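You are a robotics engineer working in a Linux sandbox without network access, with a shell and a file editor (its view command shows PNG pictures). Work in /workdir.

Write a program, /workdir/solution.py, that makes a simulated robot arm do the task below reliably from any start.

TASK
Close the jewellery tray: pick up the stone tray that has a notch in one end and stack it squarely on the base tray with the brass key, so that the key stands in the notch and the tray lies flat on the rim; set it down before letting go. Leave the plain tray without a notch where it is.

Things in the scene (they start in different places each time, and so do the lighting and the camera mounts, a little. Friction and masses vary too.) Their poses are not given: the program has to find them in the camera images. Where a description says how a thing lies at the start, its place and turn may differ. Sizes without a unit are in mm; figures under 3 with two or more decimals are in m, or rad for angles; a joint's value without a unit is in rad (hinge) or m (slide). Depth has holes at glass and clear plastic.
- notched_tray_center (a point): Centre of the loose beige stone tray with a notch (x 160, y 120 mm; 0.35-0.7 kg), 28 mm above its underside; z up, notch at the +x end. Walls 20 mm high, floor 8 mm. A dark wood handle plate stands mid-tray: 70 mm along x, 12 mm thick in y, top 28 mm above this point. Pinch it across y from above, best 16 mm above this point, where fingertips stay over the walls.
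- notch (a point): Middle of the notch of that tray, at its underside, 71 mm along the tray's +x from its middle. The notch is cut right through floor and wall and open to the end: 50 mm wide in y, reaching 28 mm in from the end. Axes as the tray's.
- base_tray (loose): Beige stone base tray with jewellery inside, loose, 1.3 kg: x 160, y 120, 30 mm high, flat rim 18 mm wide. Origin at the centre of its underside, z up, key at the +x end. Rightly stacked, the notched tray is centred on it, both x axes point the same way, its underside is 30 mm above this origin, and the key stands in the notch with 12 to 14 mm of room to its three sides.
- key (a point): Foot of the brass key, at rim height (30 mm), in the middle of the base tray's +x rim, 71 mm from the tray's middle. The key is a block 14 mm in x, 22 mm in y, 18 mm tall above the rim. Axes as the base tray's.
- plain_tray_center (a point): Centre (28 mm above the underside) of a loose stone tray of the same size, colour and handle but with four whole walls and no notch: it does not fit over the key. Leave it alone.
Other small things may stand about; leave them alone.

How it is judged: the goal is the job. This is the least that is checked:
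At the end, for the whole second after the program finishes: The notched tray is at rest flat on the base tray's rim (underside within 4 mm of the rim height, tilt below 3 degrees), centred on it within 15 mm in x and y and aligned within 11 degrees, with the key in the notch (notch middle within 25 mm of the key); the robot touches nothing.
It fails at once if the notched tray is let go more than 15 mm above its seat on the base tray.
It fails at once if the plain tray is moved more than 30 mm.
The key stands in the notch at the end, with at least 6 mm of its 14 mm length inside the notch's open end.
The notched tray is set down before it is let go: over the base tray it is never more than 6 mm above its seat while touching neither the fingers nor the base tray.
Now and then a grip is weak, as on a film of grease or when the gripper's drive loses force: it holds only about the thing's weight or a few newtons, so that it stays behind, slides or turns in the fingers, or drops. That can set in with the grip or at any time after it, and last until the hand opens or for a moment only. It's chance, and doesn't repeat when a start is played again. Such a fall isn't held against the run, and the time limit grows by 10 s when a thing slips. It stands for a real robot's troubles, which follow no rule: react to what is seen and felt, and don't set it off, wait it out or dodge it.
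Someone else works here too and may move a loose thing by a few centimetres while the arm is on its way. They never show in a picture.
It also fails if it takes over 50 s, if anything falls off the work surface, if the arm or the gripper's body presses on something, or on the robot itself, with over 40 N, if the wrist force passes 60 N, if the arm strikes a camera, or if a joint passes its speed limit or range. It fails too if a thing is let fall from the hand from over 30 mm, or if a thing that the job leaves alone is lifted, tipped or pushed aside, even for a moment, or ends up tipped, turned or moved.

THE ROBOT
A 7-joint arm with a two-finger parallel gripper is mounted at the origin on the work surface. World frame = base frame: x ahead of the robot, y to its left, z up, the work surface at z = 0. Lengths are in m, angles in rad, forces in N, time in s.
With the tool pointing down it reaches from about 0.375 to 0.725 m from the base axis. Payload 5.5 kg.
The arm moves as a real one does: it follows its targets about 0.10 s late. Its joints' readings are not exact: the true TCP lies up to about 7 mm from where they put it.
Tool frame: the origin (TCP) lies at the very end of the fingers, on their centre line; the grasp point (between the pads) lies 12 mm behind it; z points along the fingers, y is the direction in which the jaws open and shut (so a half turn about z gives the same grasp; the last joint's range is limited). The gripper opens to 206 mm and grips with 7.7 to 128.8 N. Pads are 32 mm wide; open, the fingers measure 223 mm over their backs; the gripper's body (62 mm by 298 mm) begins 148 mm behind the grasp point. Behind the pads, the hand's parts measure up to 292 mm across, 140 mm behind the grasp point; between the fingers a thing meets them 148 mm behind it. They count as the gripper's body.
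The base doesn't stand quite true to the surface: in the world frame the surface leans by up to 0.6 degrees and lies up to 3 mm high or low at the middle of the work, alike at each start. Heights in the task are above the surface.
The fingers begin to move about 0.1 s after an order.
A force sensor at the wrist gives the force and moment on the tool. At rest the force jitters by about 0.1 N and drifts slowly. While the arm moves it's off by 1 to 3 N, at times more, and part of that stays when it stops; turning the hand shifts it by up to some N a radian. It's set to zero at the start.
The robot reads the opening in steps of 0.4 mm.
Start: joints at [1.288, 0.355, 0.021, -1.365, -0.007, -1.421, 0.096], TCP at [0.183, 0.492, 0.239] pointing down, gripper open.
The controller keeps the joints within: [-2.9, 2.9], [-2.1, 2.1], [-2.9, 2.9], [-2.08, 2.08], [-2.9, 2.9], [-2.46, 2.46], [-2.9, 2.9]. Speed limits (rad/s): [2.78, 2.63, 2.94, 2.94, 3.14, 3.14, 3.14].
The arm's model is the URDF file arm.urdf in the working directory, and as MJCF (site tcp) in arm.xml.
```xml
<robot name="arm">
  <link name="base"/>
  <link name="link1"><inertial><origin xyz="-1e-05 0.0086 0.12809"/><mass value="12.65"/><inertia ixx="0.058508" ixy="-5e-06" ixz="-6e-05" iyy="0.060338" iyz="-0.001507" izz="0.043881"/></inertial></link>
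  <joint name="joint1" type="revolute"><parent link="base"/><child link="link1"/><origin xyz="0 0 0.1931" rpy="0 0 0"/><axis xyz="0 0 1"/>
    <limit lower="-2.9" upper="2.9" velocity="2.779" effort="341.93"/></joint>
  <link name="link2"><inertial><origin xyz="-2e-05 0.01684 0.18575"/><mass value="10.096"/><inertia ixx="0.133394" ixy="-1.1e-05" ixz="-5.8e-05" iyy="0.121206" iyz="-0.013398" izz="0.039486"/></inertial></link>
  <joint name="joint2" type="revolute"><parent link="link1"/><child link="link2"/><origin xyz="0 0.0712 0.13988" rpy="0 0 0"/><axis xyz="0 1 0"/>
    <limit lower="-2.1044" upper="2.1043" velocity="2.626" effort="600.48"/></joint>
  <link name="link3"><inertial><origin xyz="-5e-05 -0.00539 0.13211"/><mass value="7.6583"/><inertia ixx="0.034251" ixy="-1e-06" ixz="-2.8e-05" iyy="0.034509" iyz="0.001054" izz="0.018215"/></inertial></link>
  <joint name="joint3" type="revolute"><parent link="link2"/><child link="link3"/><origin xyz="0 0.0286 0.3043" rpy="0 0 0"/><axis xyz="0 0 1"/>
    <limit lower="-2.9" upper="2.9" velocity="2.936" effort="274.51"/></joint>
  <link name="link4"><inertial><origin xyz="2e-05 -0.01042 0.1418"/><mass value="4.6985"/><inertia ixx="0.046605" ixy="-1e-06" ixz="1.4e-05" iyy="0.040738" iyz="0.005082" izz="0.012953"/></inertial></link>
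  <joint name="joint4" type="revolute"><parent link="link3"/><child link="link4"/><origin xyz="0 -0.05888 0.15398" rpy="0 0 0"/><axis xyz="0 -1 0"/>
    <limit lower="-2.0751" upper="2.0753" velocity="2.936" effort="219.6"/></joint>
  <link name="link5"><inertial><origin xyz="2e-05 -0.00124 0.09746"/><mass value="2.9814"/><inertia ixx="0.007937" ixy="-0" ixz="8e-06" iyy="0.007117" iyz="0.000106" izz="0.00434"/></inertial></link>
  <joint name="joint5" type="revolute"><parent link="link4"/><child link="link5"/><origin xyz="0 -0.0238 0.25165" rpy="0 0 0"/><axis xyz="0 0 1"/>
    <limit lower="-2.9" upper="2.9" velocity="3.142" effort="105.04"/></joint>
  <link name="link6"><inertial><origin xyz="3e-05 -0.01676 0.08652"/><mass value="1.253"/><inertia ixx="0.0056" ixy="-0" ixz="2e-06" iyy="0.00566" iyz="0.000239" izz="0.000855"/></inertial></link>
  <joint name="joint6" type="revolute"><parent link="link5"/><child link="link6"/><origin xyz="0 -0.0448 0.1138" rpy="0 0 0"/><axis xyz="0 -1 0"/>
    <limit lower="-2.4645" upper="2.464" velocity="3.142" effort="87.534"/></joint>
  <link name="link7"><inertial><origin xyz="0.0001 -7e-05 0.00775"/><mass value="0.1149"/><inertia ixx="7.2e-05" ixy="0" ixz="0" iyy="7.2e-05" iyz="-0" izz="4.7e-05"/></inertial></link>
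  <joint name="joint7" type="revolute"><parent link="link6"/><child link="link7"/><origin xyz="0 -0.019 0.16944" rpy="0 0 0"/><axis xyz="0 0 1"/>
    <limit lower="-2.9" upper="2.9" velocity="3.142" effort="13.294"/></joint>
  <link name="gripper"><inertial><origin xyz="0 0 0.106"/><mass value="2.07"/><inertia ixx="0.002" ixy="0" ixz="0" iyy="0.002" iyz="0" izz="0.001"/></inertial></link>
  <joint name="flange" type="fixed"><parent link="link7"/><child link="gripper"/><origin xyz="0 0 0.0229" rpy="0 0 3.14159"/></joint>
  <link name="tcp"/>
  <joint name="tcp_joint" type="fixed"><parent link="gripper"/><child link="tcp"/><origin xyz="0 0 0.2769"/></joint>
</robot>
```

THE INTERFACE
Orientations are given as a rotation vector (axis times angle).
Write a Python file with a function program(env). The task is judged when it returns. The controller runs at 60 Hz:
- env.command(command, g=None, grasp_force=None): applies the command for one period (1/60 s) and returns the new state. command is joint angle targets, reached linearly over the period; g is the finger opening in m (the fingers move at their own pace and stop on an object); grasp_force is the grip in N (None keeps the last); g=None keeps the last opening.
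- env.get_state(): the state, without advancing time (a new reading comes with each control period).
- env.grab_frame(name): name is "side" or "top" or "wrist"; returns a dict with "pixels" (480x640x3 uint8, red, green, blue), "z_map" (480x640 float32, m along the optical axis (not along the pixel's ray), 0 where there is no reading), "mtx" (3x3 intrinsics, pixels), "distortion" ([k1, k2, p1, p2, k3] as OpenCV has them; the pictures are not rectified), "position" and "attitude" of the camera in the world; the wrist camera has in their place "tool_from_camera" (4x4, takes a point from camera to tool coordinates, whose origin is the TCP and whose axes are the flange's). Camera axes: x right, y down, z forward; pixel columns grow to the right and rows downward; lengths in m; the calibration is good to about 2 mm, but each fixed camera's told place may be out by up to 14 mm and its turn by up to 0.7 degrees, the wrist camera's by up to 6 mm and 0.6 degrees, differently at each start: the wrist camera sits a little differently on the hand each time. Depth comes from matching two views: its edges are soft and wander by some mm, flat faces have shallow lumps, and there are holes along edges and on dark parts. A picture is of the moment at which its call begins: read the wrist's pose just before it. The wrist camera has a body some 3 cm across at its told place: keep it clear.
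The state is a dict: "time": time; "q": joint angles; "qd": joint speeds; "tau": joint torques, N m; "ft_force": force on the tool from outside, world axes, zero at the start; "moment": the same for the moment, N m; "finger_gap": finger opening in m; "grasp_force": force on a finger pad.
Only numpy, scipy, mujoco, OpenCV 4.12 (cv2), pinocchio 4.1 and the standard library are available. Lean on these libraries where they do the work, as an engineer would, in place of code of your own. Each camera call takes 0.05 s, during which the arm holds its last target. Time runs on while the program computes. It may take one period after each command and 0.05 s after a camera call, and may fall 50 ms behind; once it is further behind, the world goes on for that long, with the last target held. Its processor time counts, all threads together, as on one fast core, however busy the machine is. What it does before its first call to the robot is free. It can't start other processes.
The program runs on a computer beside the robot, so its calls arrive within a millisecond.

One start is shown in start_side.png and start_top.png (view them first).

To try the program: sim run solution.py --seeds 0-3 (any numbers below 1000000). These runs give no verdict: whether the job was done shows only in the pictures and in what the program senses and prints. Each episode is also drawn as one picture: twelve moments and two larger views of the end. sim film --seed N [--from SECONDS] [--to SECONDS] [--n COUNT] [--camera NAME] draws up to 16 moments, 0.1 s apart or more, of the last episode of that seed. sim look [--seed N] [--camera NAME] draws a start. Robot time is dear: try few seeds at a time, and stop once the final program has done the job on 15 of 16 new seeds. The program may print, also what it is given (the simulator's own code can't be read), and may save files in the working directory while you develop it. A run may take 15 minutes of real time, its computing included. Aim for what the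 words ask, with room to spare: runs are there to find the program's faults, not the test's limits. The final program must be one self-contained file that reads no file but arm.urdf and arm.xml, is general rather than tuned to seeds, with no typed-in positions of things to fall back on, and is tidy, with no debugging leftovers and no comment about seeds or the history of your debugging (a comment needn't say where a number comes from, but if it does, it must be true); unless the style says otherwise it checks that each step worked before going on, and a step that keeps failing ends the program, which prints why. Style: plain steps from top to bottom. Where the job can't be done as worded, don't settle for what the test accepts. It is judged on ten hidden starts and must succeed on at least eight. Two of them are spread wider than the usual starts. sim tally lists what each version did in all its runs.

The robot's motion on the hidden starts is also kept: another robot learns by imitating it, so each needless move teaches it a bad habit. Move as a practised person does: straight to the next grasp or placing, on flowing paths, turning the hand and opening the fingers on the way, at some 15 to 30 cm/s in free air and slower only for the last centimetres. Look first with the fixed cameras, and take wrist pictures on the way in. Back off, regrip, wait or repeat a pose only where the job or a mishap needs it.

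```bash
cd /workdir; ls -la; cat arm.xml; sim --help; nproc
```

View /workdir/start_side.png

View /workdir/start_top.png

```text
total 780
drwxr-xr-x  3 agent agent   4096 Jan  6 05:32 .
drwxr-xr-x 23 root  root    4096 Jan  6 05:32 ..
-rw-r--r--  1 agent agent   3490 Jan  1  1970 arm.urdf
-rw-r--r--  1 agent agent   2423 Jan  1  1970 arm.xml
drwxr-xr-x  2 agent agent   4096 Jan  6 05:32 pics
-rw-r--r--  1 agent agent 393992 Jan  1  1970 start_side.png
-rw-r--r--  1 agent agent 378452 Jan  1  1970 start_top.png
<mujoco model="arm">
  <compiler angle="radian" eulerseq="XYZ"/>
  <worldbody>
    <body name="link1" pos="0 0 0.1931" euler="0 0 0">
      <joint name="joint1" axis="0 0 1" range="-2.9 2.9" armature="19.3"/>
      <inertial pos="-1e-05 0.0086 0.12809" mass="12.65" fullinertia="0.058508 0.060338 0.043881 -5e-06 -6e-05 -0.001507"/>
      <body name="link2" pos="0 0.0712 0.13988" euler="0 0 0">
        <joint name="joint2" axis="0 1 0" range="-2.1044 2.1043" armature="34.1"/>
        <inertial pos="-2e-05 0.01684 0.18575" mass="10.096" fullinertia="0.133394 0.121206 0.039486 -1.1e-05 -5.8e-05 -0.013398"/>
        <body name="link3" pos="0 0.0286 0.3043" euler="0 0 0">
          <joint name="joint3" axis="0 0 1" range="-2.9 2.9" armature="11.2"/>
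          <inertial pos="-5e-05 -0.00539 0.13211" mass="7.6583" fullinertia="0.034251 0.034509 0.018215 -1e-06 -2.8e-05 0.001054"/>
          <body name="link4" pos="0 -0.05888 0.15398" euler="0 0 0">
            <joint name="joint4" axis="0 -1 0" range="-2.0751 2.0753" armature="10.8"/>
            <inertial pos="2e-05 -0.01042 0.1418" mass="4.6985" fullinertia="0.046605 0.040738 0.012953 -1e-06 1.4e-05 0.005082"/>
            <body name="link5" pos="0 -0.0238 0.25165" euler="0 0 0">
              <joint name="joint5" axis="0 0 1" range="-2.9 2.9" armature="1.38"/>
              <inertial pos="2e-05 -0.00124 0.09746" mass="2.9814" fullinertia="0.007937 0.007117 0.00434 -0 8e-06 0.000106"/>
              <body name="link6" pos="0 -0.0448 0.1138" euler="0 0 0">
                <joint name="joint6" axis="0 -1 0" range="-2.4645 2.464" armature="0.976"/>
                <inertial pos="3e-05 -0.01676 0.08652" mass="1.253" fullinertia="0.0056 0.00566 0.000855 -0 2e-06 0.000239"/>
                <body name="link7" pos="0 -0.019 0.16944" euler="0 0 0">
                  <joint name="joint7" axis="0 0 1" range="-2.9 2.9" armature="0.0776"/>
                  <inertial pos="0.0001 -7e-05 0.00775" mass="0.1149" fullinertia="7.2e-05 7.2e-05 4.7e-05 0 0 -0"/>
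                  <body name="gripper" pos="0 0 0.0229" euler="0 0 3.14159">
                    <inertial pos="0 0 0.106" mass="2.07" diaginertia="0.002 0.002 0.001"/>
                    <site name="tcp" pos="0 0 0.2769"/>
                  </body>
                </body>
              </body>
            </body>
          </body>
        </body>
      </body>
    </body>
  </worldbody>
</mujoco>usage: sim [-h] {run,look,film,tally} ...

positional arguments:
  {run,look,film,tally}

options:
  -h, --help            show this help message and exit
4
```

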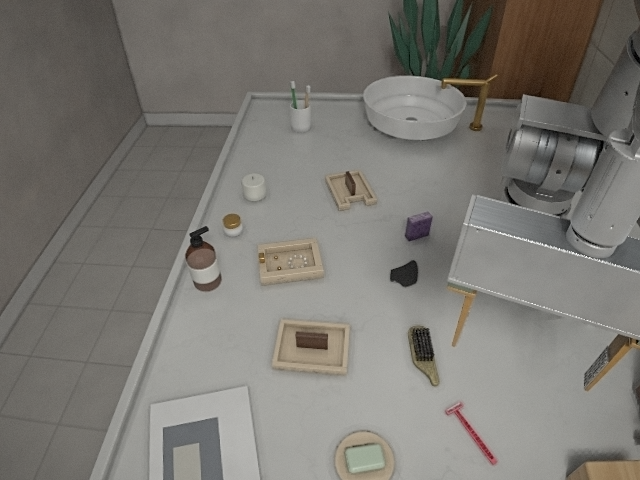

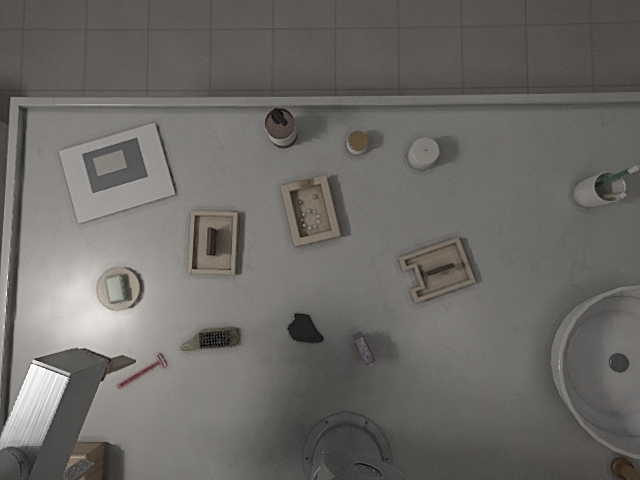

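```bash
cd /workdir; for c in run look film tally; do sim $c --help; done; ls pics
mkdir -p dev; cat > dev/cap.py <<'E'
import pickle, numpy as np, time, os
def program(env):
    s=env.get_state()
    d={n:env.grab_frame(n) for n in ("top","side","wrist")}
    d['s']=s
    print(s)
    for n in ("top","side","wrist"):
        print(n,{k:v for k,v in d[n].items() if k not in('pixels','z_map')})
    pickle.dump(d,open('/workdir/dev/cap_%d.pkl'%time.time_ns(),'wb'))
E
sim run dev/cap.py --seeds 0-5; ls dev pics
```

```text
usage: sim run [-h] [--seeds SEEDS] [--film] program

positional arguments:
  program

options:
  -h, --help     show this help message and exit
  --seeds SEEDS
  --film
usage: sim look [-h] [--seed SEED] [--camera CAMERA]

options:
  -h, --help       show this help message and exit
  --seed SEED
  --camera CAMERA
usage: sim film [-h] [--seed SEED] [--from START] [--to STOP] [--n N]
                [--camera CAMERA]

options:
  -h, --help       show this help message and exit
  --seed SEED
  --from START
  --to STOP
  --n N
  --camera CAMERA
usage: sim tally [-h] [program]

positional arguments:
  program

options:
  -h, --help  show this help message and exit
seed 0: ran (1.45 s)
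  peaks (forces smoothed over 0.04 s; joint_speed as a share of its limit): {'wrist_N': 0.06, 'joint_speed': 0.0}
  printed:
    {'time': 0.0, 'q': array([ 1.28847407,  0.3551572 ,  0.02131458, -1.36591897, -0.00733245,
           -1.4215746 ,  0.0955551 ]), 'qd': array([-6.65440811e-04, -2.63148644e-04, -6.32180275e-04,  1.26576292e-04,
            9.67263325e-05,  9.28062164e-04,  5.49007510e-05]), 'tau': array([-3.15248715e-01, -7.30362615e+01, -3.65939889e+00,  2.87892520e+01,
           -2.14465023e+00, -3.62066353e-02,  4.75534151e-03]), 'ft_force': array([0., 0., 0.]), 'moment': array([-0.00386004, -0.00249682, -0.00580612]), 'grasp_force': 0.0, 'finger_gap': 0.205707}
    top {'mtx': array([[459.11813216,   0.        , 322.84314945],
           [  0.        , 459.11813216, 235.86921153],
           [  0.        ,   0.        ,   1.        ]]), 'distortion': array([0.02971866, 0.        , 0.        , 0.        , 0.        ]), 'position': array([0.44996286, 0.0375825 , 1.19280427]), 'attitude': array([-2.16978083,  2.19763347, -0.09546187])}
    side {'mtx': array([[444.68463319,   0.        , 319.48043322],
           [  0.        , 444.68463319, 233.49311094],
           [  0.        ,   0.        ,   1.        ]]), 'distortion': array([-0.10253487,  0.        ,  0.        ,  0.        ,  0.        ]), 'position': array([0.48554127, 0.85923587, 0.82904544]), 'attitude': array([-0.1397695 ,  2.87305026, -1.2371386 ])}
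    wrist {'mtx': array([[371.23386538,   0.        , 316.50497594],
           [  0.        , 371.23386538, 243.43527085],
           [  0.        ,   0.        ,   1.        ]]), 'distortion': array([-0.04119713,  0.        ,  0.        ,  0.        ,  0.        ]), 'tool_from_camera': array([[ 7.10550500e-05, -9.84425596e-01, -1.75801709e-01,
             6.51635984e-02],
           [ 9.99999725e-01,  1.99817169e-04, -7.14726299e-04,
             8.44698368e-03],
           [ 7.38723063e-04, -1.75801610e-01,  9.84425339e-01,
            -2.57424073e-01],
           [ 0.00000000e+00,  0.00000000e+00,  0.00000000e+00,
             1.00000000e+00]])}
seed 1: ran (1.45 s)
  peaks (forces smoothed over 0.04 s; joint_speed as a share of its limit): {'wrist_N': 0.06, 'joint_speed': 0.0}
  printed:
    {'time': 0.0, 'q': array([ 1.28850935,  0.35518953,  0.02126539, -1.36595409, -0.00732249,
           -1.42148129,  0.09548538]), 'qd': array([-5.71231489e-04, -2.38906970e-05,  5.96963305e-04,  6.83914022e-04,
            1.77596249e-04,  4.39042233e-04,  2.39473985e-04]), 'tau': array([-3.14540773e-01, -7.30309937e+01, -3.65686648e+00,  2.87955227e+01,
           -2.13995778e+00, -3.41834460e-02,  4.67286254e-03]), 'ft_force': array([0., 0., 0.]), 'moment': array([ 0.00572954, -0.01310892,  0.00387841]), 'grasp_force': 0.0, 'finger_gap': 0.205707}
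    top {'mtx': array([[459.11813216,   0.        , 322.84314945],
           [  0.        , 459.11813216, 235.86921153],
           [  0.        ,   0.        ,   1.        ]]), 'distortion': array([0.02971866, 0.        , 0.        , 0.        , 0.        ]), 'position': array([0.42174609, 0.05093356, 1.20822996]), 'attitude': array([-2.15299978,  2.19708047, -0.09681717])}
    side {'mtx': array([[444.68463319,   0.        , 319.48043322],
           [  0.        , 444.68463319, 233.49311094],
           [  0.        ,   0.        ,   1.        ]]), 'distortion': array([-0.10253487,  0.        ,  0.        ,  0.        ,  0.        ]), 'position': array([0.48504997, 0.87315454, 0.84543346]), 'attitude': array([-0.06612322,  2.86192219, -1.22748572])}
    wrist {'mtx': array([[371.23386538,   0.        , 316.50497594],
           [  0.        , 371.23386538, 243.43527085],
           [  0.        ,   0.        ,   1.        ]]), 'distortion': array([-0.04119713,  0.        ,  0.        ,  0.        ,  0.        ]), 'tool_from_camera': array([[ 7.10550500e-05, -9.84425596e-01, -1.75801709e-01,
             6.51629746e-02],
           [ 9.99999725e-01,  1.99817169e-04, -7.14726299e-04,
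             8.45016155e-03],
           [ 7.38723063e-04, -1.75801610e-01,  9.84425339e-01,
            -2.57428030e-01],
           [ 0.00000000e+00,  0.00000000e+00,  0.00000000e+00,
             1.00000000e+00]])}
seed 2: ran (1.45 s)
  peaks (forces smoothed over 0.04 s; joint_speed as a share of its limit): {'wrist_N': 0.06, 'joint_speed': 0.0}
  printed:
    {'time': 0.0, 'q': array([ 1.28855683,  0.35519073,  0.02128807, -1.36592226, -0.00736087,
           -1.42145299,  0.09550889]), 'qd': array([ 3.80411547e-04,  2.33156089e-04,  2.87459441e-04, -3.43100061e-04,
            9.80660271e-05,  1.10317626e-04,  4.03270490e-05]), 'tau': array([-3.15343747e-01, -7.30358289e+01, -3.66473957e+00,  2.87891945e+01,
           -2.14320707e+00, -3.58491198e-02, -9.42574942e-04]), 'ft_force': array([0., 0., 0.]), 'moment': array([ 0.00144296,  0.00752804, -0.00410005]), 'grasp_force': 0.0, 'finger_gap': 0.205707}
    top {'mtx': array([[459.11813216,   0.        , 322.84314945],
           [  0.        , 459.11813216, 235.86921153],
           [  0.        ,   0.        ,   1.        ]]), 'distortion': array([0.02971866, 0.        , 0.        , 0.        , 0.        ]), 'position': array([0.44009998, 0.06366129, 1.22389722]), 'attitude': array([-2.20296905,  2.176131  , -0.12815194])}
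    side {'mtx': array([[444.68463319,   0.        , 319.48043322],
           [  0.        , 444.68463319, 233.49311094],
           [  0.        ,   0.        ,   1.        ]]), 'distortion': array([-0.10253487,  0.        ,  0.        ,  0.        ,  0.        ]), 'position': array([0.48442806, 0.88127617, 0.869012  ]), 'attitude': array([-0.13278457,  2.85833931, -1.21622968])}
    wrist {'mtx': array([[371.23386538,   0.        , 316.50497594],
           [  0.        , 371.23386538, 243.43527085],
           [  0.        ,   0.        ,   1.        ]]), 'distortion': array([-0.04119713,  0.        ,  0.        ,  0.        ,  0.        ]), 'tool_from_camera': array([[ 7.10550500e-05, -9.84425596e-01, -1.75801709e-01,
             6.51592960e-02],
           [ 9.99999725e-01,  1.99817169e-04, -7.14726299e-04,
             8.45389119e-03],
           [ 7.38723063e-04, -1.75801610e-01,  9.84425339e-01,
            -2.57432355e-01],
           [ 0.00000000e+00,  0.00000000e+00,  0.00000000e+00,
             1.00000000e+00]])}
seed 3: ran (1.45 s)
  peaks (forces smoothed over 0.04 s; joint_speed as a share of its limit): {'wrist_N': 0.06, 'joint_speed': 0.0}
  printed:
    {'time': 0.0, 'q': array([ 1.28852261,  0.35518439,  0.02125284, -1.36592627, -0.00727501,
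           -1.42149988,  0.09552001]), 'qd': array([ 4.41234708e-05,  3.60305913e-04, -2.25764096e-04, -1.93099063e-04,
           -2.14058944e-04, -4.41972413e-04, -4.36877226e-05]), 'tau': array([-3.09995596e-01, -7.30335794e+01, -3.66198933e+00,  2.87843837e+01,
           -2.14334402e+00, -3.27915791e-02,  5.77226680e-03]), 'ft_force': array([0., 0., 0.]), 'moment': array([-0.00381326, -0.00530111, -0.00810633]), 'grasp_force': 0.0, 'finger_gap': 0.205707}
    top {'mtx': array([[459.11813216,   0.        , 322.84314945],
           [  0.        , 459.11813216, 235.86921153],
           [  0.        ,   0.        ,   1.        ]]), 'distortion': array([0.02971866, 0.        , 0.        , 0.        , 0.        ]), 'position': array([0.45323626, 0.04814552, 1.220914  ]), 'attitude': array([-2.21908055,  2.16708601, -0.06097987])}
    side {'mtx': array([[444.68463319,   0.        , 319.48043322],
           [  0.        , 444.68463319, 233.49311094],
           [  0.        ,   0.        ,   1.        ]]), 'distortion': array([-0.10253487,  0.        ,  0.        ,  0.        ,  0.        ]), 'position': array([0.46492995, 0.89078146, 0.83345301]), 'attitude': array([-0.11781696,  2.83828659, -1.28726134])}
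    wrist {'mtx': array([[371.23386538,   0.        , 316.50497594],
           [  0.        , 371.23386538, 243.43527085],
           [  0.        ,   0.        ,   1.        ]]), 'distortion': array([-0.04119713,  0.        ,  0.        ,  0.        ,  0.        ]), 'tool_from_camera': array([[ 7.10550500e-05, -9.84425596e-01, -1.75801709e-01,
             6.51612619e-02],
           [ 9.99999725e-01,  1.99817169e-04, -7.14726299e-04,
             8.44894519e-03],
           [ 7.38723063e-04, -1.75801610e-01,  9.84425339e-01,
            -2.57426354e-01],
           [ 0.00000000e+00,  0.00000000e+00,  0.00000000e+00,
             1.00000000e+00]])}
seed 4: ran (1.45 s)
  peaks (forces smoothed over 0.04 s; joint_speed as a share of its limit): {'wrist_N': 0.06, 'joint_speed': 0.0}
  printed:
    {'time': 0.0, 'q': array([ 1.28851766,  0.35519101,  0.02127811, -1.36589799, -0.00731513,
           -1.42150229,  0.09544346]), 'qd': array([-2.07463501e-04, -2.82424350e-04, -3.94393704e-04,  2.78517453e-04,
            3.30294408e-05, -1.79031174e-04, -4.53581170e-05]), 'tau': array([-3.13453319e-01, -7.30400922e+01, -3.66391434e+00,  2.87901606e+01,
           -2.14574039e+00, -2.89142196e-02, -2.21868940e-03]), 'ft_force': array([0., 0., 0.]), 'moment': array([ 0.01505683, -0.01081444,  0.01616931]), 'grasp_force': 0.0, 'finger_gap': 0.205707}
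    top {'mtx': array([[459.11813216,   0.        , 322.84314945],
           [  0.        , 459.11813216, 235.86921153],
           [  0.        ,   0.        ,   1.        ]]), 'distortion': array([0.02971866, 0.        , 0.        , 0.        , 0.        ]), 'position': array([0.4259235 , 0.03743267, 1.20585168]), 'attitude': array([-2.17425759,  2.15845712, -0.08802211])}
    side {'mtx': array([[444.68463319,   0.        , 319.48043322],
           [  0.        , 444.68463319, 233.49311094],
           [  0.        ,   0.        ,   1.        ]]), 'distortion': array([-0.10253487,  0.        ,  0.        ,  0.        ,  0.        ]), 'position': array([0.50004397, 0.84220442, 0.86006816]), 'attitude': array([ 0.05267729, -2.89310906,  1.21812312])}
    wrist {'mtx': array([[371.23386538,   0.        , 316.50497594],
           [  0.        , 371.23386538, 243.43527085],
           [  0.        ,   0.        ,   1.        ]]), 'distortion': array([-0.04119713,  0.        ,  0.        ,  0.        ,  0.        ]), 'tool_from_camera': array([[ 7.10550500e-05, -9.84425596e-01, -1.75801709e-01,
             6.51644903e-02],
           [ 9.99999725e-01,  1.99817169e-04, -7.14726299e-04,
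             8.45032691e-03],
           [ 7.38723063e-04, -1.75801610e-01,  9.84425339e-01,
            -2.57428363e-01],
           [ 0.00000000e+00,  0.00000000e+00,  0.00000000e+00,
             1.00000000e+00]])}
seed 5: ran (1.45 s)
  peaks (forces smoothed over 0.04 s; joint_speed as a share of its limit): {'wrist_N': 0.06, 'joint_speed': 0.0}
  printed:
    {'time': 0.0, 'q': array([ 1.28852527,  0.3551536 ,  0.02126894, -1.36598007, -0.00730843,
           -1.42154661,  0.09543277]), 'qd': array([-3.37187724e-04, -5.67413186e-04,  9.72842485e-05,  1.16533245e-04,
            6.99169975e-05, -8.62522959e-04, -4.18884095e-04]), 'tau': array([-3.11256149e-01, -7.30413716e+01, -3.65908635e+00,  2.87819590e+01,
           -2.14669097e+00, -3.71573597e-02,  6.90503515e-03]), 'ft_force': array([0., 0., 0.]), 'moment': array([-0.00127247,  0.00340601,  0.00545987]), 'grasp_force': 0.0, 'finger_gap': 0.205707}
    top {'mtx': array([[459.11813216,   0.        , 322.84314945],
           [  0.        , 459.11813216, 235.86921153],
           [  0.        ,   0.        ,   1.        ]]), 'distortion': array([0.02971866, 0.        , 0.        , 0.        , 0.        ]), 'position': array([0.43761578, 0.05950952, 1.19672299]), 'attitude': array([-2.17066377,  2.21574578, -0.10949956])}
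    side {'mtx': array([[444.68463319,   0.        , 319.48043322],
           [  0.        , 444.68463319, 233.49311094],
           [  0.        ,   0.        ,   1.        ]]), 'distortion': array([-0.10253487,  0.        ,  0.        ,  0.        ,  0.        ]), 'position': array([0.46301571, 0.86986004, 0.85397822]), 'attitude': array([-0.08105797,  2.84340991, -1.2339326 ])}
    wrist {'mtx': array([[371.23386538,   0.        , 316.50497594],
           [  0.        , 371.23386538, 243.43527085],
           [  0.        ,   0.        ,   1.        ]]), 'distortion': array([-0.04119713,  0.        ,  0.        ,  0.        ,  0.        ]), 'tool_from_camera': array([[ 7.10550500e-05, -9.84425596e-01, -1.75801709e-01,
             6.51593341e-02],
           [ 9.99999725e-01,  1.99817169e-04, -7.14726299e-04,
             8.45181539e-03],
           [ 7.38723063e-04, -1.75801610e-01,  9.84425339e-01,
            -2.57429781e-01],
           [ 0.00000000e+00,  0.00000000e+00,  0.00000000e+00,
             1.00000000e+00]])}
6 run
dev:
cap.py
cap_1799213552442726394.pkl
cap_1799213553041020406.pkl
cap_1799213553061069283.pkl
cap_1799213553564205965.pkl
cap_1799213556591573323.pkl
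cap_1799213556820170492.pkl

pics:
```

```bash
cd /workdir; cat > dev/v.py <<'E'
import pickle,glob,cv2,numpy as np
from scipy.spatial.transform import Rotation as R
fs=sorted(glob.glob('dev/cap_*.pkl'))
rows=[];hs=[]
for f in fs:
    d=pickle.load(open(f,'rb'))
    t=d['top']; rows.append(t['pixels'][...,::-1])
    v,u=np.mgrid[:480,:640]
    n=cv2.undistortPoints(np.stack([u,v],-1).reshape(-1,1,2).astype(np.float32),t['mtx'],t['distortion']).reshape(480,640,2)
    P=np.dstack([n,np.ones((480,640))])*t['z_map'][...,None]
    P=P@R.from_rotvec(t['attitude']).as_matrix().T+t['position']
    h=cv2.applyColorMap(np.clip((P[...,2]+.02)/.09*255,0,255).astype(np.uint8),cv2.COLORMAP_TURBO);h[t['z_map']==0]=0
    hs.append(h)
cv2.imwrite('dev/a.png',np.vstack([np.hstack(rows[:3]),np.hstack(rows[3:6])]))
cv2.imwrite('dev/b.png',np.vstack([np.hstack([cv2.resize(x[100:400,120:540],None,fx=2,fy=2,interpolation=0) for x in (rows[i],hs[i])]) for i in (0,1)]))
cv2.imwrite('dev/c.png',d['wrist']['pixels'][...,::-1])
E
python3 dev/v.py
```

View /workdir/dev/a.png

View /workdir/dev/b.png

View /workdir/dev/c.png

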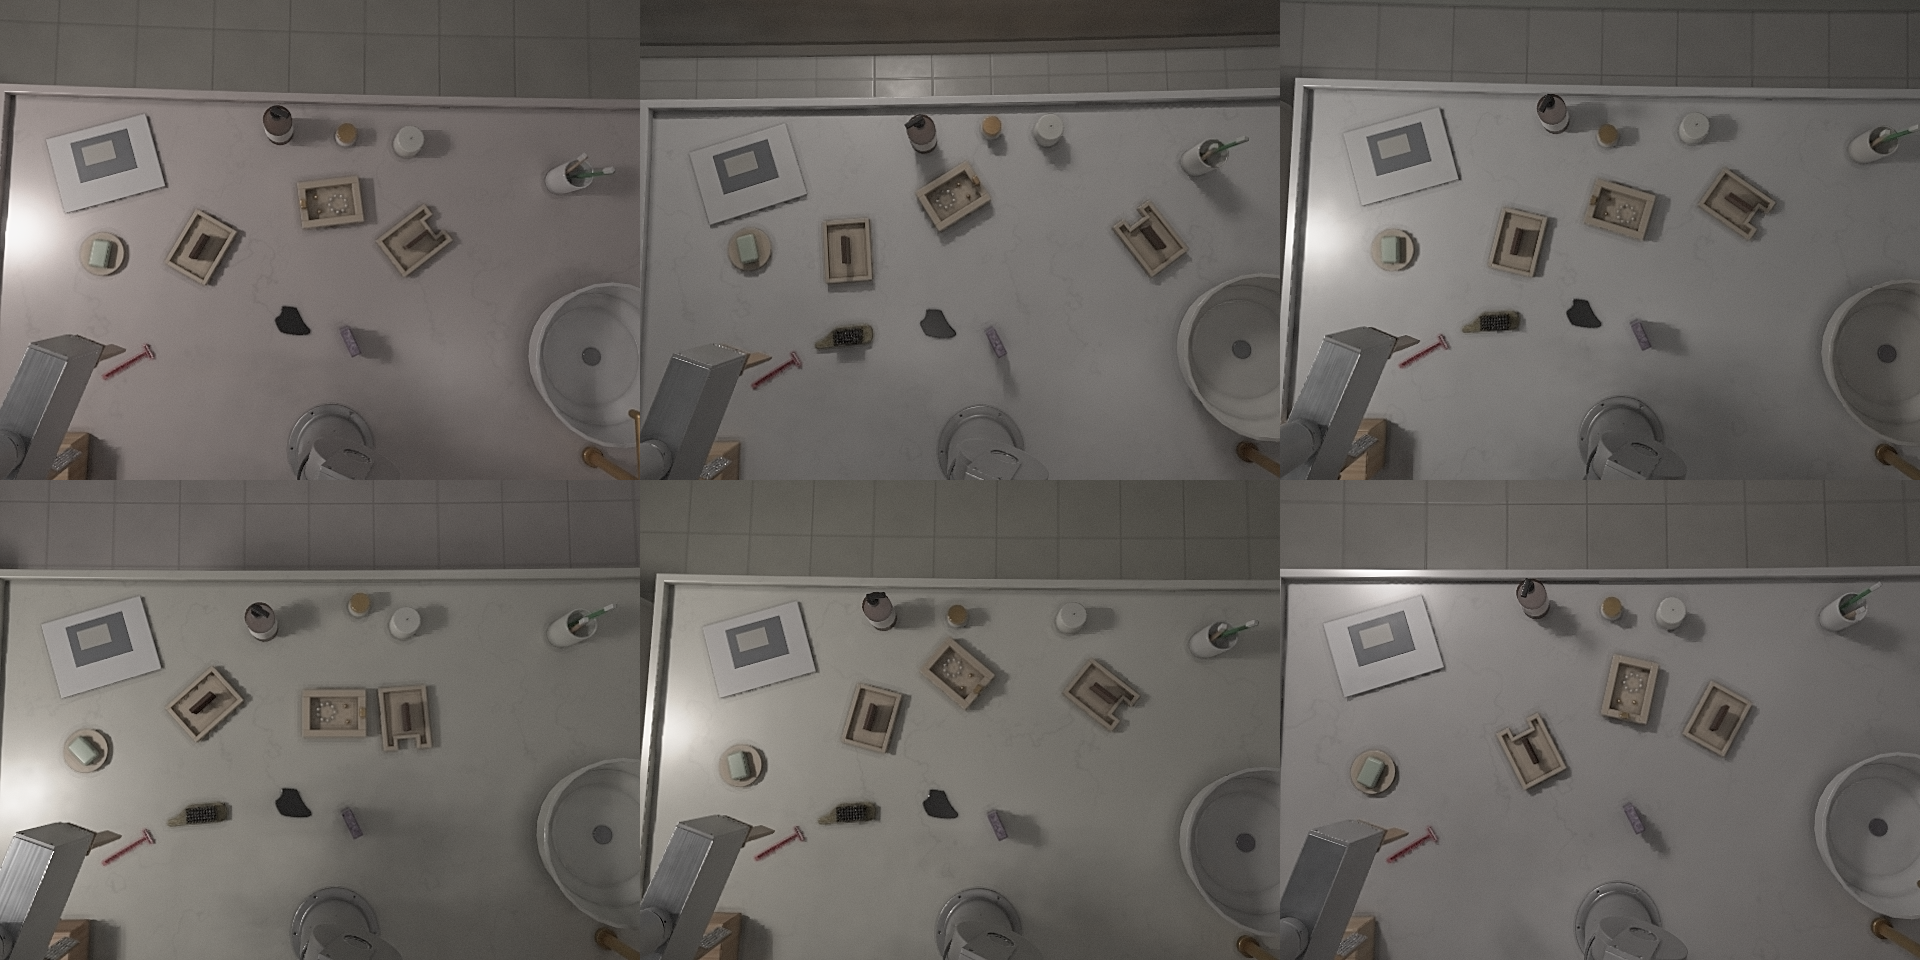

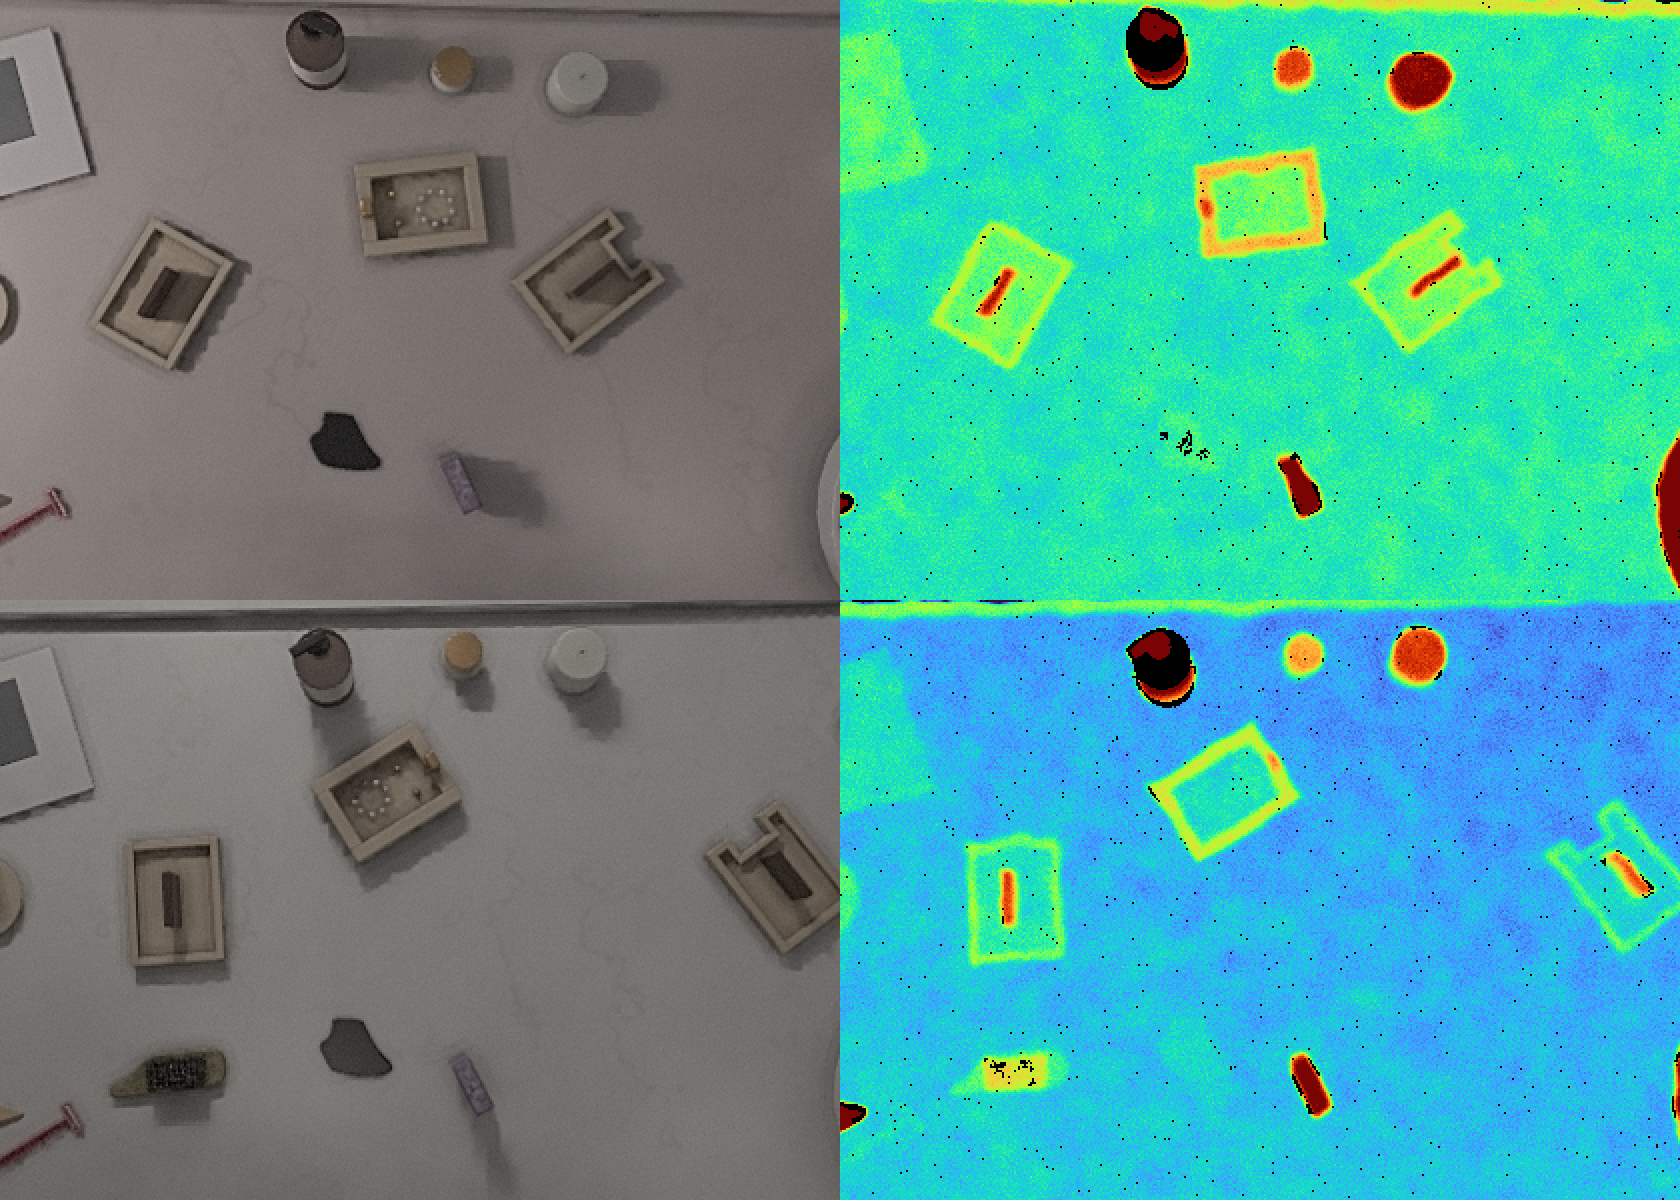

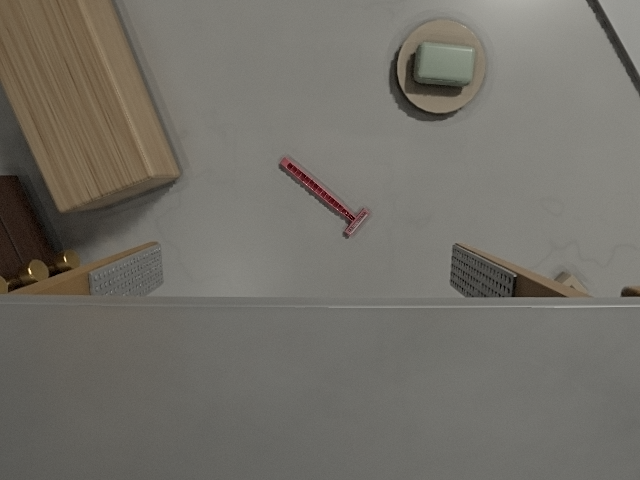

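```bash
cd /workdir; cat > dev/k.py <<'E'
import mujoco,numpy as np,pickle,glob,cv2
from scipy.spatial.transform import Rotation as R
m=mujoco.MjModel.from_xml_path('arm.xml');d=mujoco.MjData(m)
def fk(q):
    d.qpos[:]=q;mujoco.mj_kinematics(m,d);mujoco.mj_comPos(m,d);return d.site_xpos[0].copy(),d.site_xmat[0].reshape(3,3).copy()
q0=np.array([1.288,0.355,0.021,-1.365,-0.007,-1.421,0.096]);p,R0=fk(q0);print(p,R0)
for z in(.03,.13,.24):
  for r in(.28,.3,.33,.36,.4,.5,.6,.7,.75,.78):
    q=q0.copy();q[0]=0;Rt=fk(q)[1]
    for i in range(200):
        p,Rr=fk(q);J=np.zeros((6,7));mujoco.mj_jacSite(m,d,J[:3],J[3:],0)
        e=np.r_[[r,0,z]-p,R.from_matrix(Rt@Rr.T).as_rotvec()];J[:,2]=0
        q+=.5*J.T@np.linalg.solve(J@J.T+1e-4*np.eye(6),e)
    print(z,r,q.round(2),np.abs(e).max().round(4))
fs=sorted(glob.glob('dev/cap_*.pkl'));out=[]
for f in fs[:2]:
  D=pickle.load(open(f,'rb'));row=[]
  for c in('top','side'):
    t=D[c];v,u=np.mgrid[:480,:640]
    n=cv2.undistortPoints(np.stack([u,v],-1).reshape(-1,1,2).astype(np.float32),t['mtx'],t['distortion']).reshape(480,640,2)
    P=(np.dstack([n,np.ones((480,640))])*t['z_map'][...,None])@R.from_rotvec(t['attitude']).as_matrix().T+t['position']
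    P=P[t['z_map']>0];P=P[np.argsort(P[:,2])]
    i=((0.9-P[:,0])/.003).astype(int);j=((.75-P[:,1])/.003).astype(int);k=(i>=0)&(i<300)&(j>=0)&(j<500)
    H=np.full((300,500),-1.);H[i[k],j[k]]=P[k,2]
    h=cv2.applyColorMap(np.clip((H+.02)/.22*255,0,255).astype(np.uint8),cv2.COLORMAP_TURBO);h[H==-1]=0;row.append(cv2.resize(h,None,fx=1.8,fy=1.8,interpolation=0))
    print(c,'bottle',P[(P[:,0]>.66)&(P[:,0]<.85)&(abs(P[:,1]-.1)<.15),2].max())
  out.append(np.hstack(row))
cv2.imwrite('dev/a.png',np.vstack(out))
E
python3 dev/k.py
```

View /workdir/dev/a.png

```text
[0.18358736 0.49219173 0.23852029] [[ 3.50460636e-01  9.36577443e-01 -1.90566523e-04]
 [ 9.36577251e-01 -3.50460413e-01  7.43257239e-04]
 [ 6.29331942e-04 -4.38962676e-04 -9.99999706e-01]]
0.03 0.28 [ 0.15  0.11  0.02 -2.37 -0.   -0.66  0.25] 0.0
0.03 0.3 [ 0.14  0.15  0.02 -2.33 -0.   -0.67  0.24] 0.0
0.03 0.33 [ 0.12  0.2   0.02 -2.25 -0.01 -0.69  0.22] 0.0
0.03 0.36 [ 0.11  0.25  0.02 -2.18 -0.01 -0.71  0.21] 0.0
0.03 0.4 [ 0.1   0.32  0.02 -2.07 -0.01 -0.75  0.2 ] 0.0
0.03 0.5 [ 0.08  0.49  0.02 -1.78 -0.01 -0.87  0.18] 0.0
0.03 0.6 [ 0.06  0.67  0.02 -1.45 -0.01 -1.02  0.16] 0.0
0.03 0.7 [ 0.06  0.88  0.02 -1.04 -0.02 -1.22  0.15] 0.0
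0.03 0.75 [ 0.05  1.01  0.02 -0.76 -0.02 -1.36  0.14] 0.0
0.03 0.78 [ 0.05  1.12  0.02 -0.53 -0.02 -1.49  0.14] 0.0
0.13 0.28 [ 0.14 -0.08  0.02 -2.2   0.   -1.02  0.24] 0.0
0.13 0.3 [ 0.13 -0.04  0.02 -2.16  0.   -1.02  0.23] 0.0
0.13 0.33 [ 0.12  0.03  0.02 -2.09 -0.   -1.02  0.22] 0.0
0.13 0.36 [ 0.11  0.09  0.02 -2.03 -0.   -1.02  0.21] 0.0
0.13 0.4 [ 0.1   0.17  0.02 -1.93 -0.   -1.04  0.2 ] 0.0
0.13 0.5 [ 0.08  0.37  0.02 -1.65 -0.01 -1.12  0.18] 0.0
0.13 0.6 [ 0.07  0.58  0.02 -1.32 -0.01 -1.24  0.16] 0.0
0.13 0.7 [ 0.06  0.82  0.02 -0.88 -0.02 -1.44  0.15] 0.0
0.13 0.75 [ 0.06  0.98  0.02 -0.55 -0.02 -1.61  0.14] 0.0
0.13 0.78 [ 0.06  1.19  0.02 -0.11 -0.02 -1.84  0.14] 0.0
0.24 0.28 [ 0.14 -0.18  0.02 -1.96  0.   -1.36  0.24] 0.0
0.24 0.3 [ 0.13 -0.14  0.02 -1.92  0.   -1.36  0.23] 0.0
0.24 0.33 [ 0.12 -0.07  0.02 -1.86  0.   -1.35  0.21] 0.0
0.24 0.36 [ 0.11 -0.    0.02 -1.8   0.   -1.34  0.2 ] 0.0
0.24 0.4 [ 0.1   0.08  0.02 -1.71 -0.   -1.35  0.19] 0.0
0.24 0.5 [ 0.08  0.3   0.02 -1.44 -0.01 -1.4   0.17] 0.0
0.24 0.6 [ 0.07  0.53  0.02 -1.09 -0.01 -1.52  0.16] 0.0
0.24 0.7 [ 0.06  0.83  0.02 -0.56 -0.02 -1.76  0.15] 0.0
0.24 0.75 [ 0.06  1.19  0.02  0.2  -0.02 -2.15  0.14] 0.0113
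0.24 0.78 [ 0.06  1.29  0.02  0.4  -0.02 -2.24  0.13] 0.0379
top bottle 0.18953473584963332
side bottle 0.16687198720326835
top bottle 0.17345507151666273
side bottle 0.16903914172160261
```

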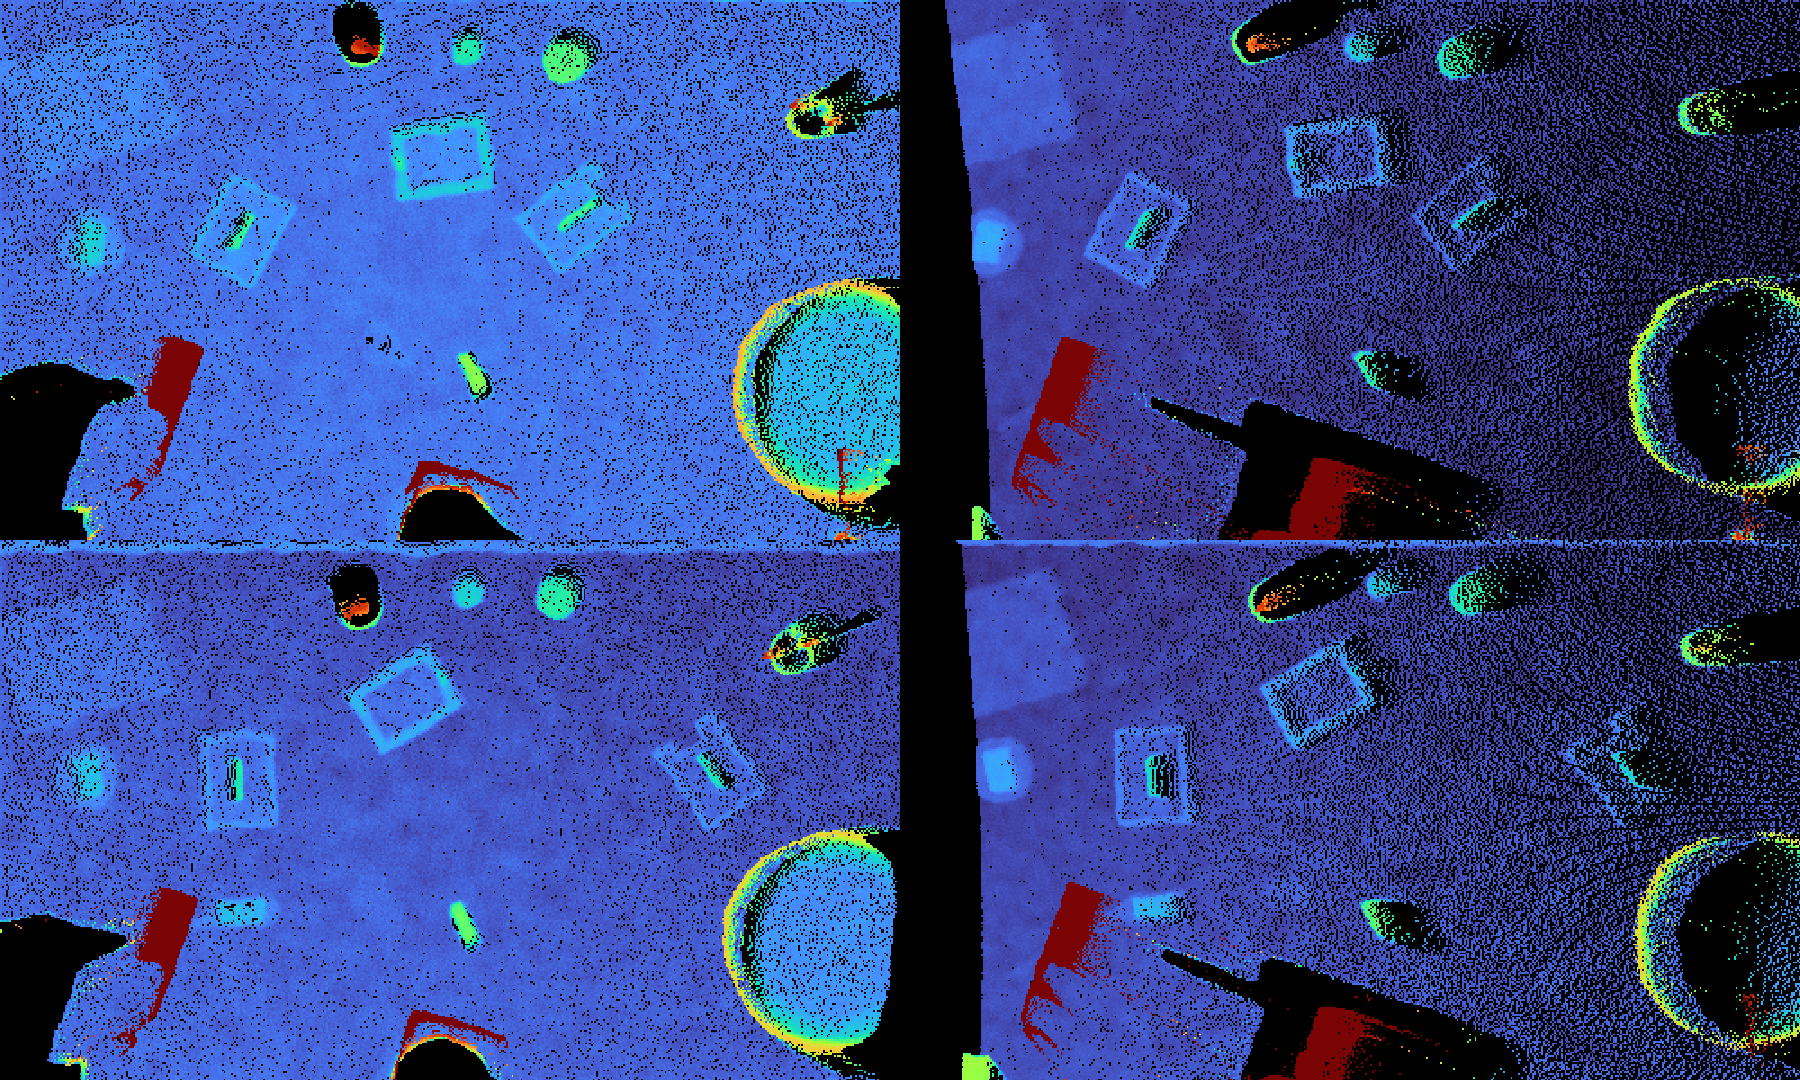

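```bash
cd /workdir; cat > dev/per.py <<'E'
import cv2, numpy as np
from scipy import ndimage
from scipy.spatial.transform import Rotation
cv2.setNumThreads(1)
CELL=0.004
def pose(p, yaw=0., tilt=(0,0)):
    T=np.eye(4);T[:3,:3]=(Rotation.from_rotvec([tilt[0],tilt[1],0])*Rotation.from_euler('z',yaw)).as_matrix();T[:3,3]=p;return T
def yaw_of(T): return np.arctan2(T[1,0],T[0,0])
def apply(T,P): return P@T[:3,:3].T+T[:3,3]
def walls(t,h): return [(-80,80,-60,t-60,0,h),(-80,80,60-t,60,0,h),(-80,t-80,-60,60,0,h)]
W=10
HANDLE=(-35,35,-6,6,0,56)
PLAIN=walls(W,20)+[(80-W,80,-60,60,0,20),(-80,80,-60,60,0,8),HANDLE]
NOTCHED=walls(W,20)+[HANDLE,(-80,52,-60,60,0,8),(52-W,52,-25-W,25+W,0,20)]+[b for lo,hi,a,c in((25,60,25,25+W),(-60,-25,-25-W,-25)) for b in((80-W,80,lo,hi,0,20),(0,80,lo,hi,0,8),(52-W,80,a,c,0,20))]
BASE=walls(18,30)+[(62,80,-60,60,0,30),(-80,80,-60,60,0,8),(64,78,-11,11,0,48)]
class Shape:
    def __init__(s,boxes):
        s.boxes=np.array(boxes,float).reshape(-1,3,2)/1000
        s.lo=np.array([-.11,-.09,-.02]);s.step=.001
        g=np.ogrid[-110:111,-90:91,-20:81]
        d=np.full((221,181,101),1e3,np.float32)
        for b in boxes:
            q=[(np.abs(g[i]-(b[2*i]+b[2*i+1])/2)-(b[2*i+1]-b[2*i])/2).astype(np.float32) for i in range(3)]
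            d=np.minimum(d,np.sqrt(sum(np.maximum(x,0)**2 for x in q))+np.minimum(np.maximum(np.maximum(q[0],q[1]),q[2]),0))
        s.d=d/1000
        top=np.zeros((241,241),np.float32)
        for b in boxes:
            v=top[b[0]+120:b[1]+121,b[2]+120:b[3]+121];np.maximum(v,b[5]/1000,out=v)
        s.top=top
        s.soft=cv2.GaussianBlur(top,(0,0),3)
    def template(s,yaw):
        g=(np.mgrid[-27:28,-27:28]*CELL*1000).astype(np.float32)
        c,n=np.float32(np.cos(yaw)),np.float32(np.sin(yaw))
        x,y=c*g[0]+n*g[1],-n*g[0]+c*g[1]
        m=((abs(x)<90)&(abs(y)<70)).astype(np.float32)
        return cv2.remap(s.soft,y+120,x+120,cv2.INTER_LINEAR)*m,m
def campose(f,tool=None):
    if 'tool_from_camera' in f: return tool@f['tool_from_camera']
    T=np.eye(4);T[:3,:3]=Rotation.from_rotvec(f['attitude']).as_matrix();T[:3,3]=f['position'];return T
def cloud(f,T,stride=1):
    z=f['z_map'][::stride,::stride];v,u=np.nonzero(z)
    n=cv2.undistortPoints(np.stack([u,v],-1)[:,None].astype(np.float32)*stride,f['mtx'],f['distortion'])[:,0]
    return apply(T,np.c_[n,np.ones(len(n))]*z[v,u][:,None])
def plane(P):
    P=P[::max(1,len(P)//3000)];A=np.c_[P[:,:2],np.ones(len(P))];c=np.array([0,0,np.percentile(P[:,2],30)])
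    for tol in(.015,.008,.005,.004):
        k=abs(P[:,2]-A@c)<tol;c=np.linalg.lstsq(A[k],P[k,2],rcond=None)[0]
    return c
def hmap(P,lo,shape):
    ij=np.round((P[:,:2]-lo)/CELL).astype(int);k=((ij>=0)&(ij<shape)).all(1)
    i=np.ravel_multi_index(ij[k].T,shape);n=np.bincount(i,minlength=np.prod(shape));s=np.bincount(i,P[k,2],np.prod(shape))
    return (s/np.maximum(n,1)).reshape(shape).astype(np.float32),(n>0).reshape(shape).astype(np.float32)
def match(H,K,shape,yaws):
    out=[]
    for yaw in yaws:
        t,m=shape.template(yaw)
        cc=lambda a,b:cv2.matchTemplate(a,b,cv2.TM_CCORR)
        e=(cc(H*H,m)-2*cc(H,t)+cc(K,t*t))/np.maximum(cc(K,m),1)+(cc(K,m)<.5*m.sum())
        i=np.unravel_index(e.argmin(),e.shape);out.append((np.sqrt(max(e[i],0)),i,yaw))
    return sorted(out)
E
cat > dev/t1.py <<'E'
import sys;sys.path.insert(0,'dev')
from per import *
import pickle,glob,time
S=dict(n=Shape(NOTCHED),b=Shape(BASE),p=Shape(PLAIN))
for f in sorted(glob.glob('dev/cap_*.pkl')):
    D=pickle.load(open(f,'rb'));t=time.time()
    P=cloud(D['top'],campose(D['top']));P=P[(P[:,0]>.2)&(P[:,0]<.85)&(abs(P[:,1])<.65)];c=plane(P);P[:,2]-=P[:,:2]@c[:2]+c[2]
    lo=np.array([.2,-.65]);H,K=hmap(P[P[:,2]<.1],lo,(163,326));print(c.round(4))
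    for k,s in S.items():
        r=match(H,K,s,np.radians(np.arange(0,360,6)));b=r[0]
        fl=[x for x in r if abs(np.cos(x[2]-b[2])+1)<.1][0];oth=[x for x in r if np.hypot(*np.subtract(x[1],b[1]))>10][:1]
        print(' ',k,(lo+(np.array(b[1])+27)*CELL).round(3),round(np.degrees(b[2])),'rms %.2f flip %.2f other %s'%(b[0]*1e3,fl[0]*1e3,[round(o[0]*1e3,2) for o in oth]))
    print(time.time()-t)
E
python3 dev/t1.py
```

```text
[-0.0004 -0.0021  0.0114]
  n [ 0.54 -0.21] 306 rms 4.22 flip 5.19 other [np.float32(5.19)]
  b [0.636 0.014] 96 rms 4.70 flip 5.19 other [np.float32(12.55)]
  p [0.516 0.35 ] 330 rms 4.27 flip 4.27 other [np.float32(5.24)]
0.8340661525726318
[-0.0085  0.004   0.0058]
  n [ 0.516 -0.438] 36 rms 4.78 flip 6.41 other [np.float32(5.45)]
  b [0.636 0.074] 300 rms 4.50 flip 5.14 other [np.float32(12.05)]
  p [0.5   0.354] 0 rms 4.45 flip 4.45 other [np.float32(5.57)]
0.8338041305541992
[-0.0062 -0.012   0.015 ]
  n [0.5   0.274] 168 rms 4.98 flip 4.99 other [np.float32(5.43)]
  b [0.596 0.01 ] 78 rms 4.85 flip 5.39 other [np.float32(12.5)]
  p [0.5   0.274] 348 rms 3.79 flip 3.79 other [np.float32(6.13)]
0.8081631660461426
[-0.0076 -0.0021  0.0108]
  n [ 0.54  -0.178] 180 rms 5.08 flip 6.49 other [np.float32(5.55)]
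  b [ 0.552 -0.002] 270 rms 4.39 flip 4.86 other [np.float32(12.77)]
  p [0.58  0.334] 312 rms 4.64 flip 4.64 other [np.float32(5.76)]
0.8384077548980713
[-0.0066 -0.0012 -0.0108]
  n [ 0.604 -0.31 ] 228 rms 4.83 flip 6.44 other [np.float32(5.61)]
  b [0.656 0.074] 228 rms 4.04 flip 4.73 other [np.float32(12.82)]
  p [0.536 0.298] 168 rms 4.64 flip 4.64 other [np.float32(5.63)]
0.8179275989532471
[-0.0067 -0.0039 -0.0018]
  n [0.444 0.218] 24 rms 3.88 flip 5.90 other [np.float32(5.11)]
  b [ 0.596 -0.038] 168 rms 4.45 flip 4.83 other [np.float32(12.57)]
  p [ 0.516 -0.27 ] 150 rms 4.03 flip 4.03 other [np.float32(4.79)]
0.818713903427124
```

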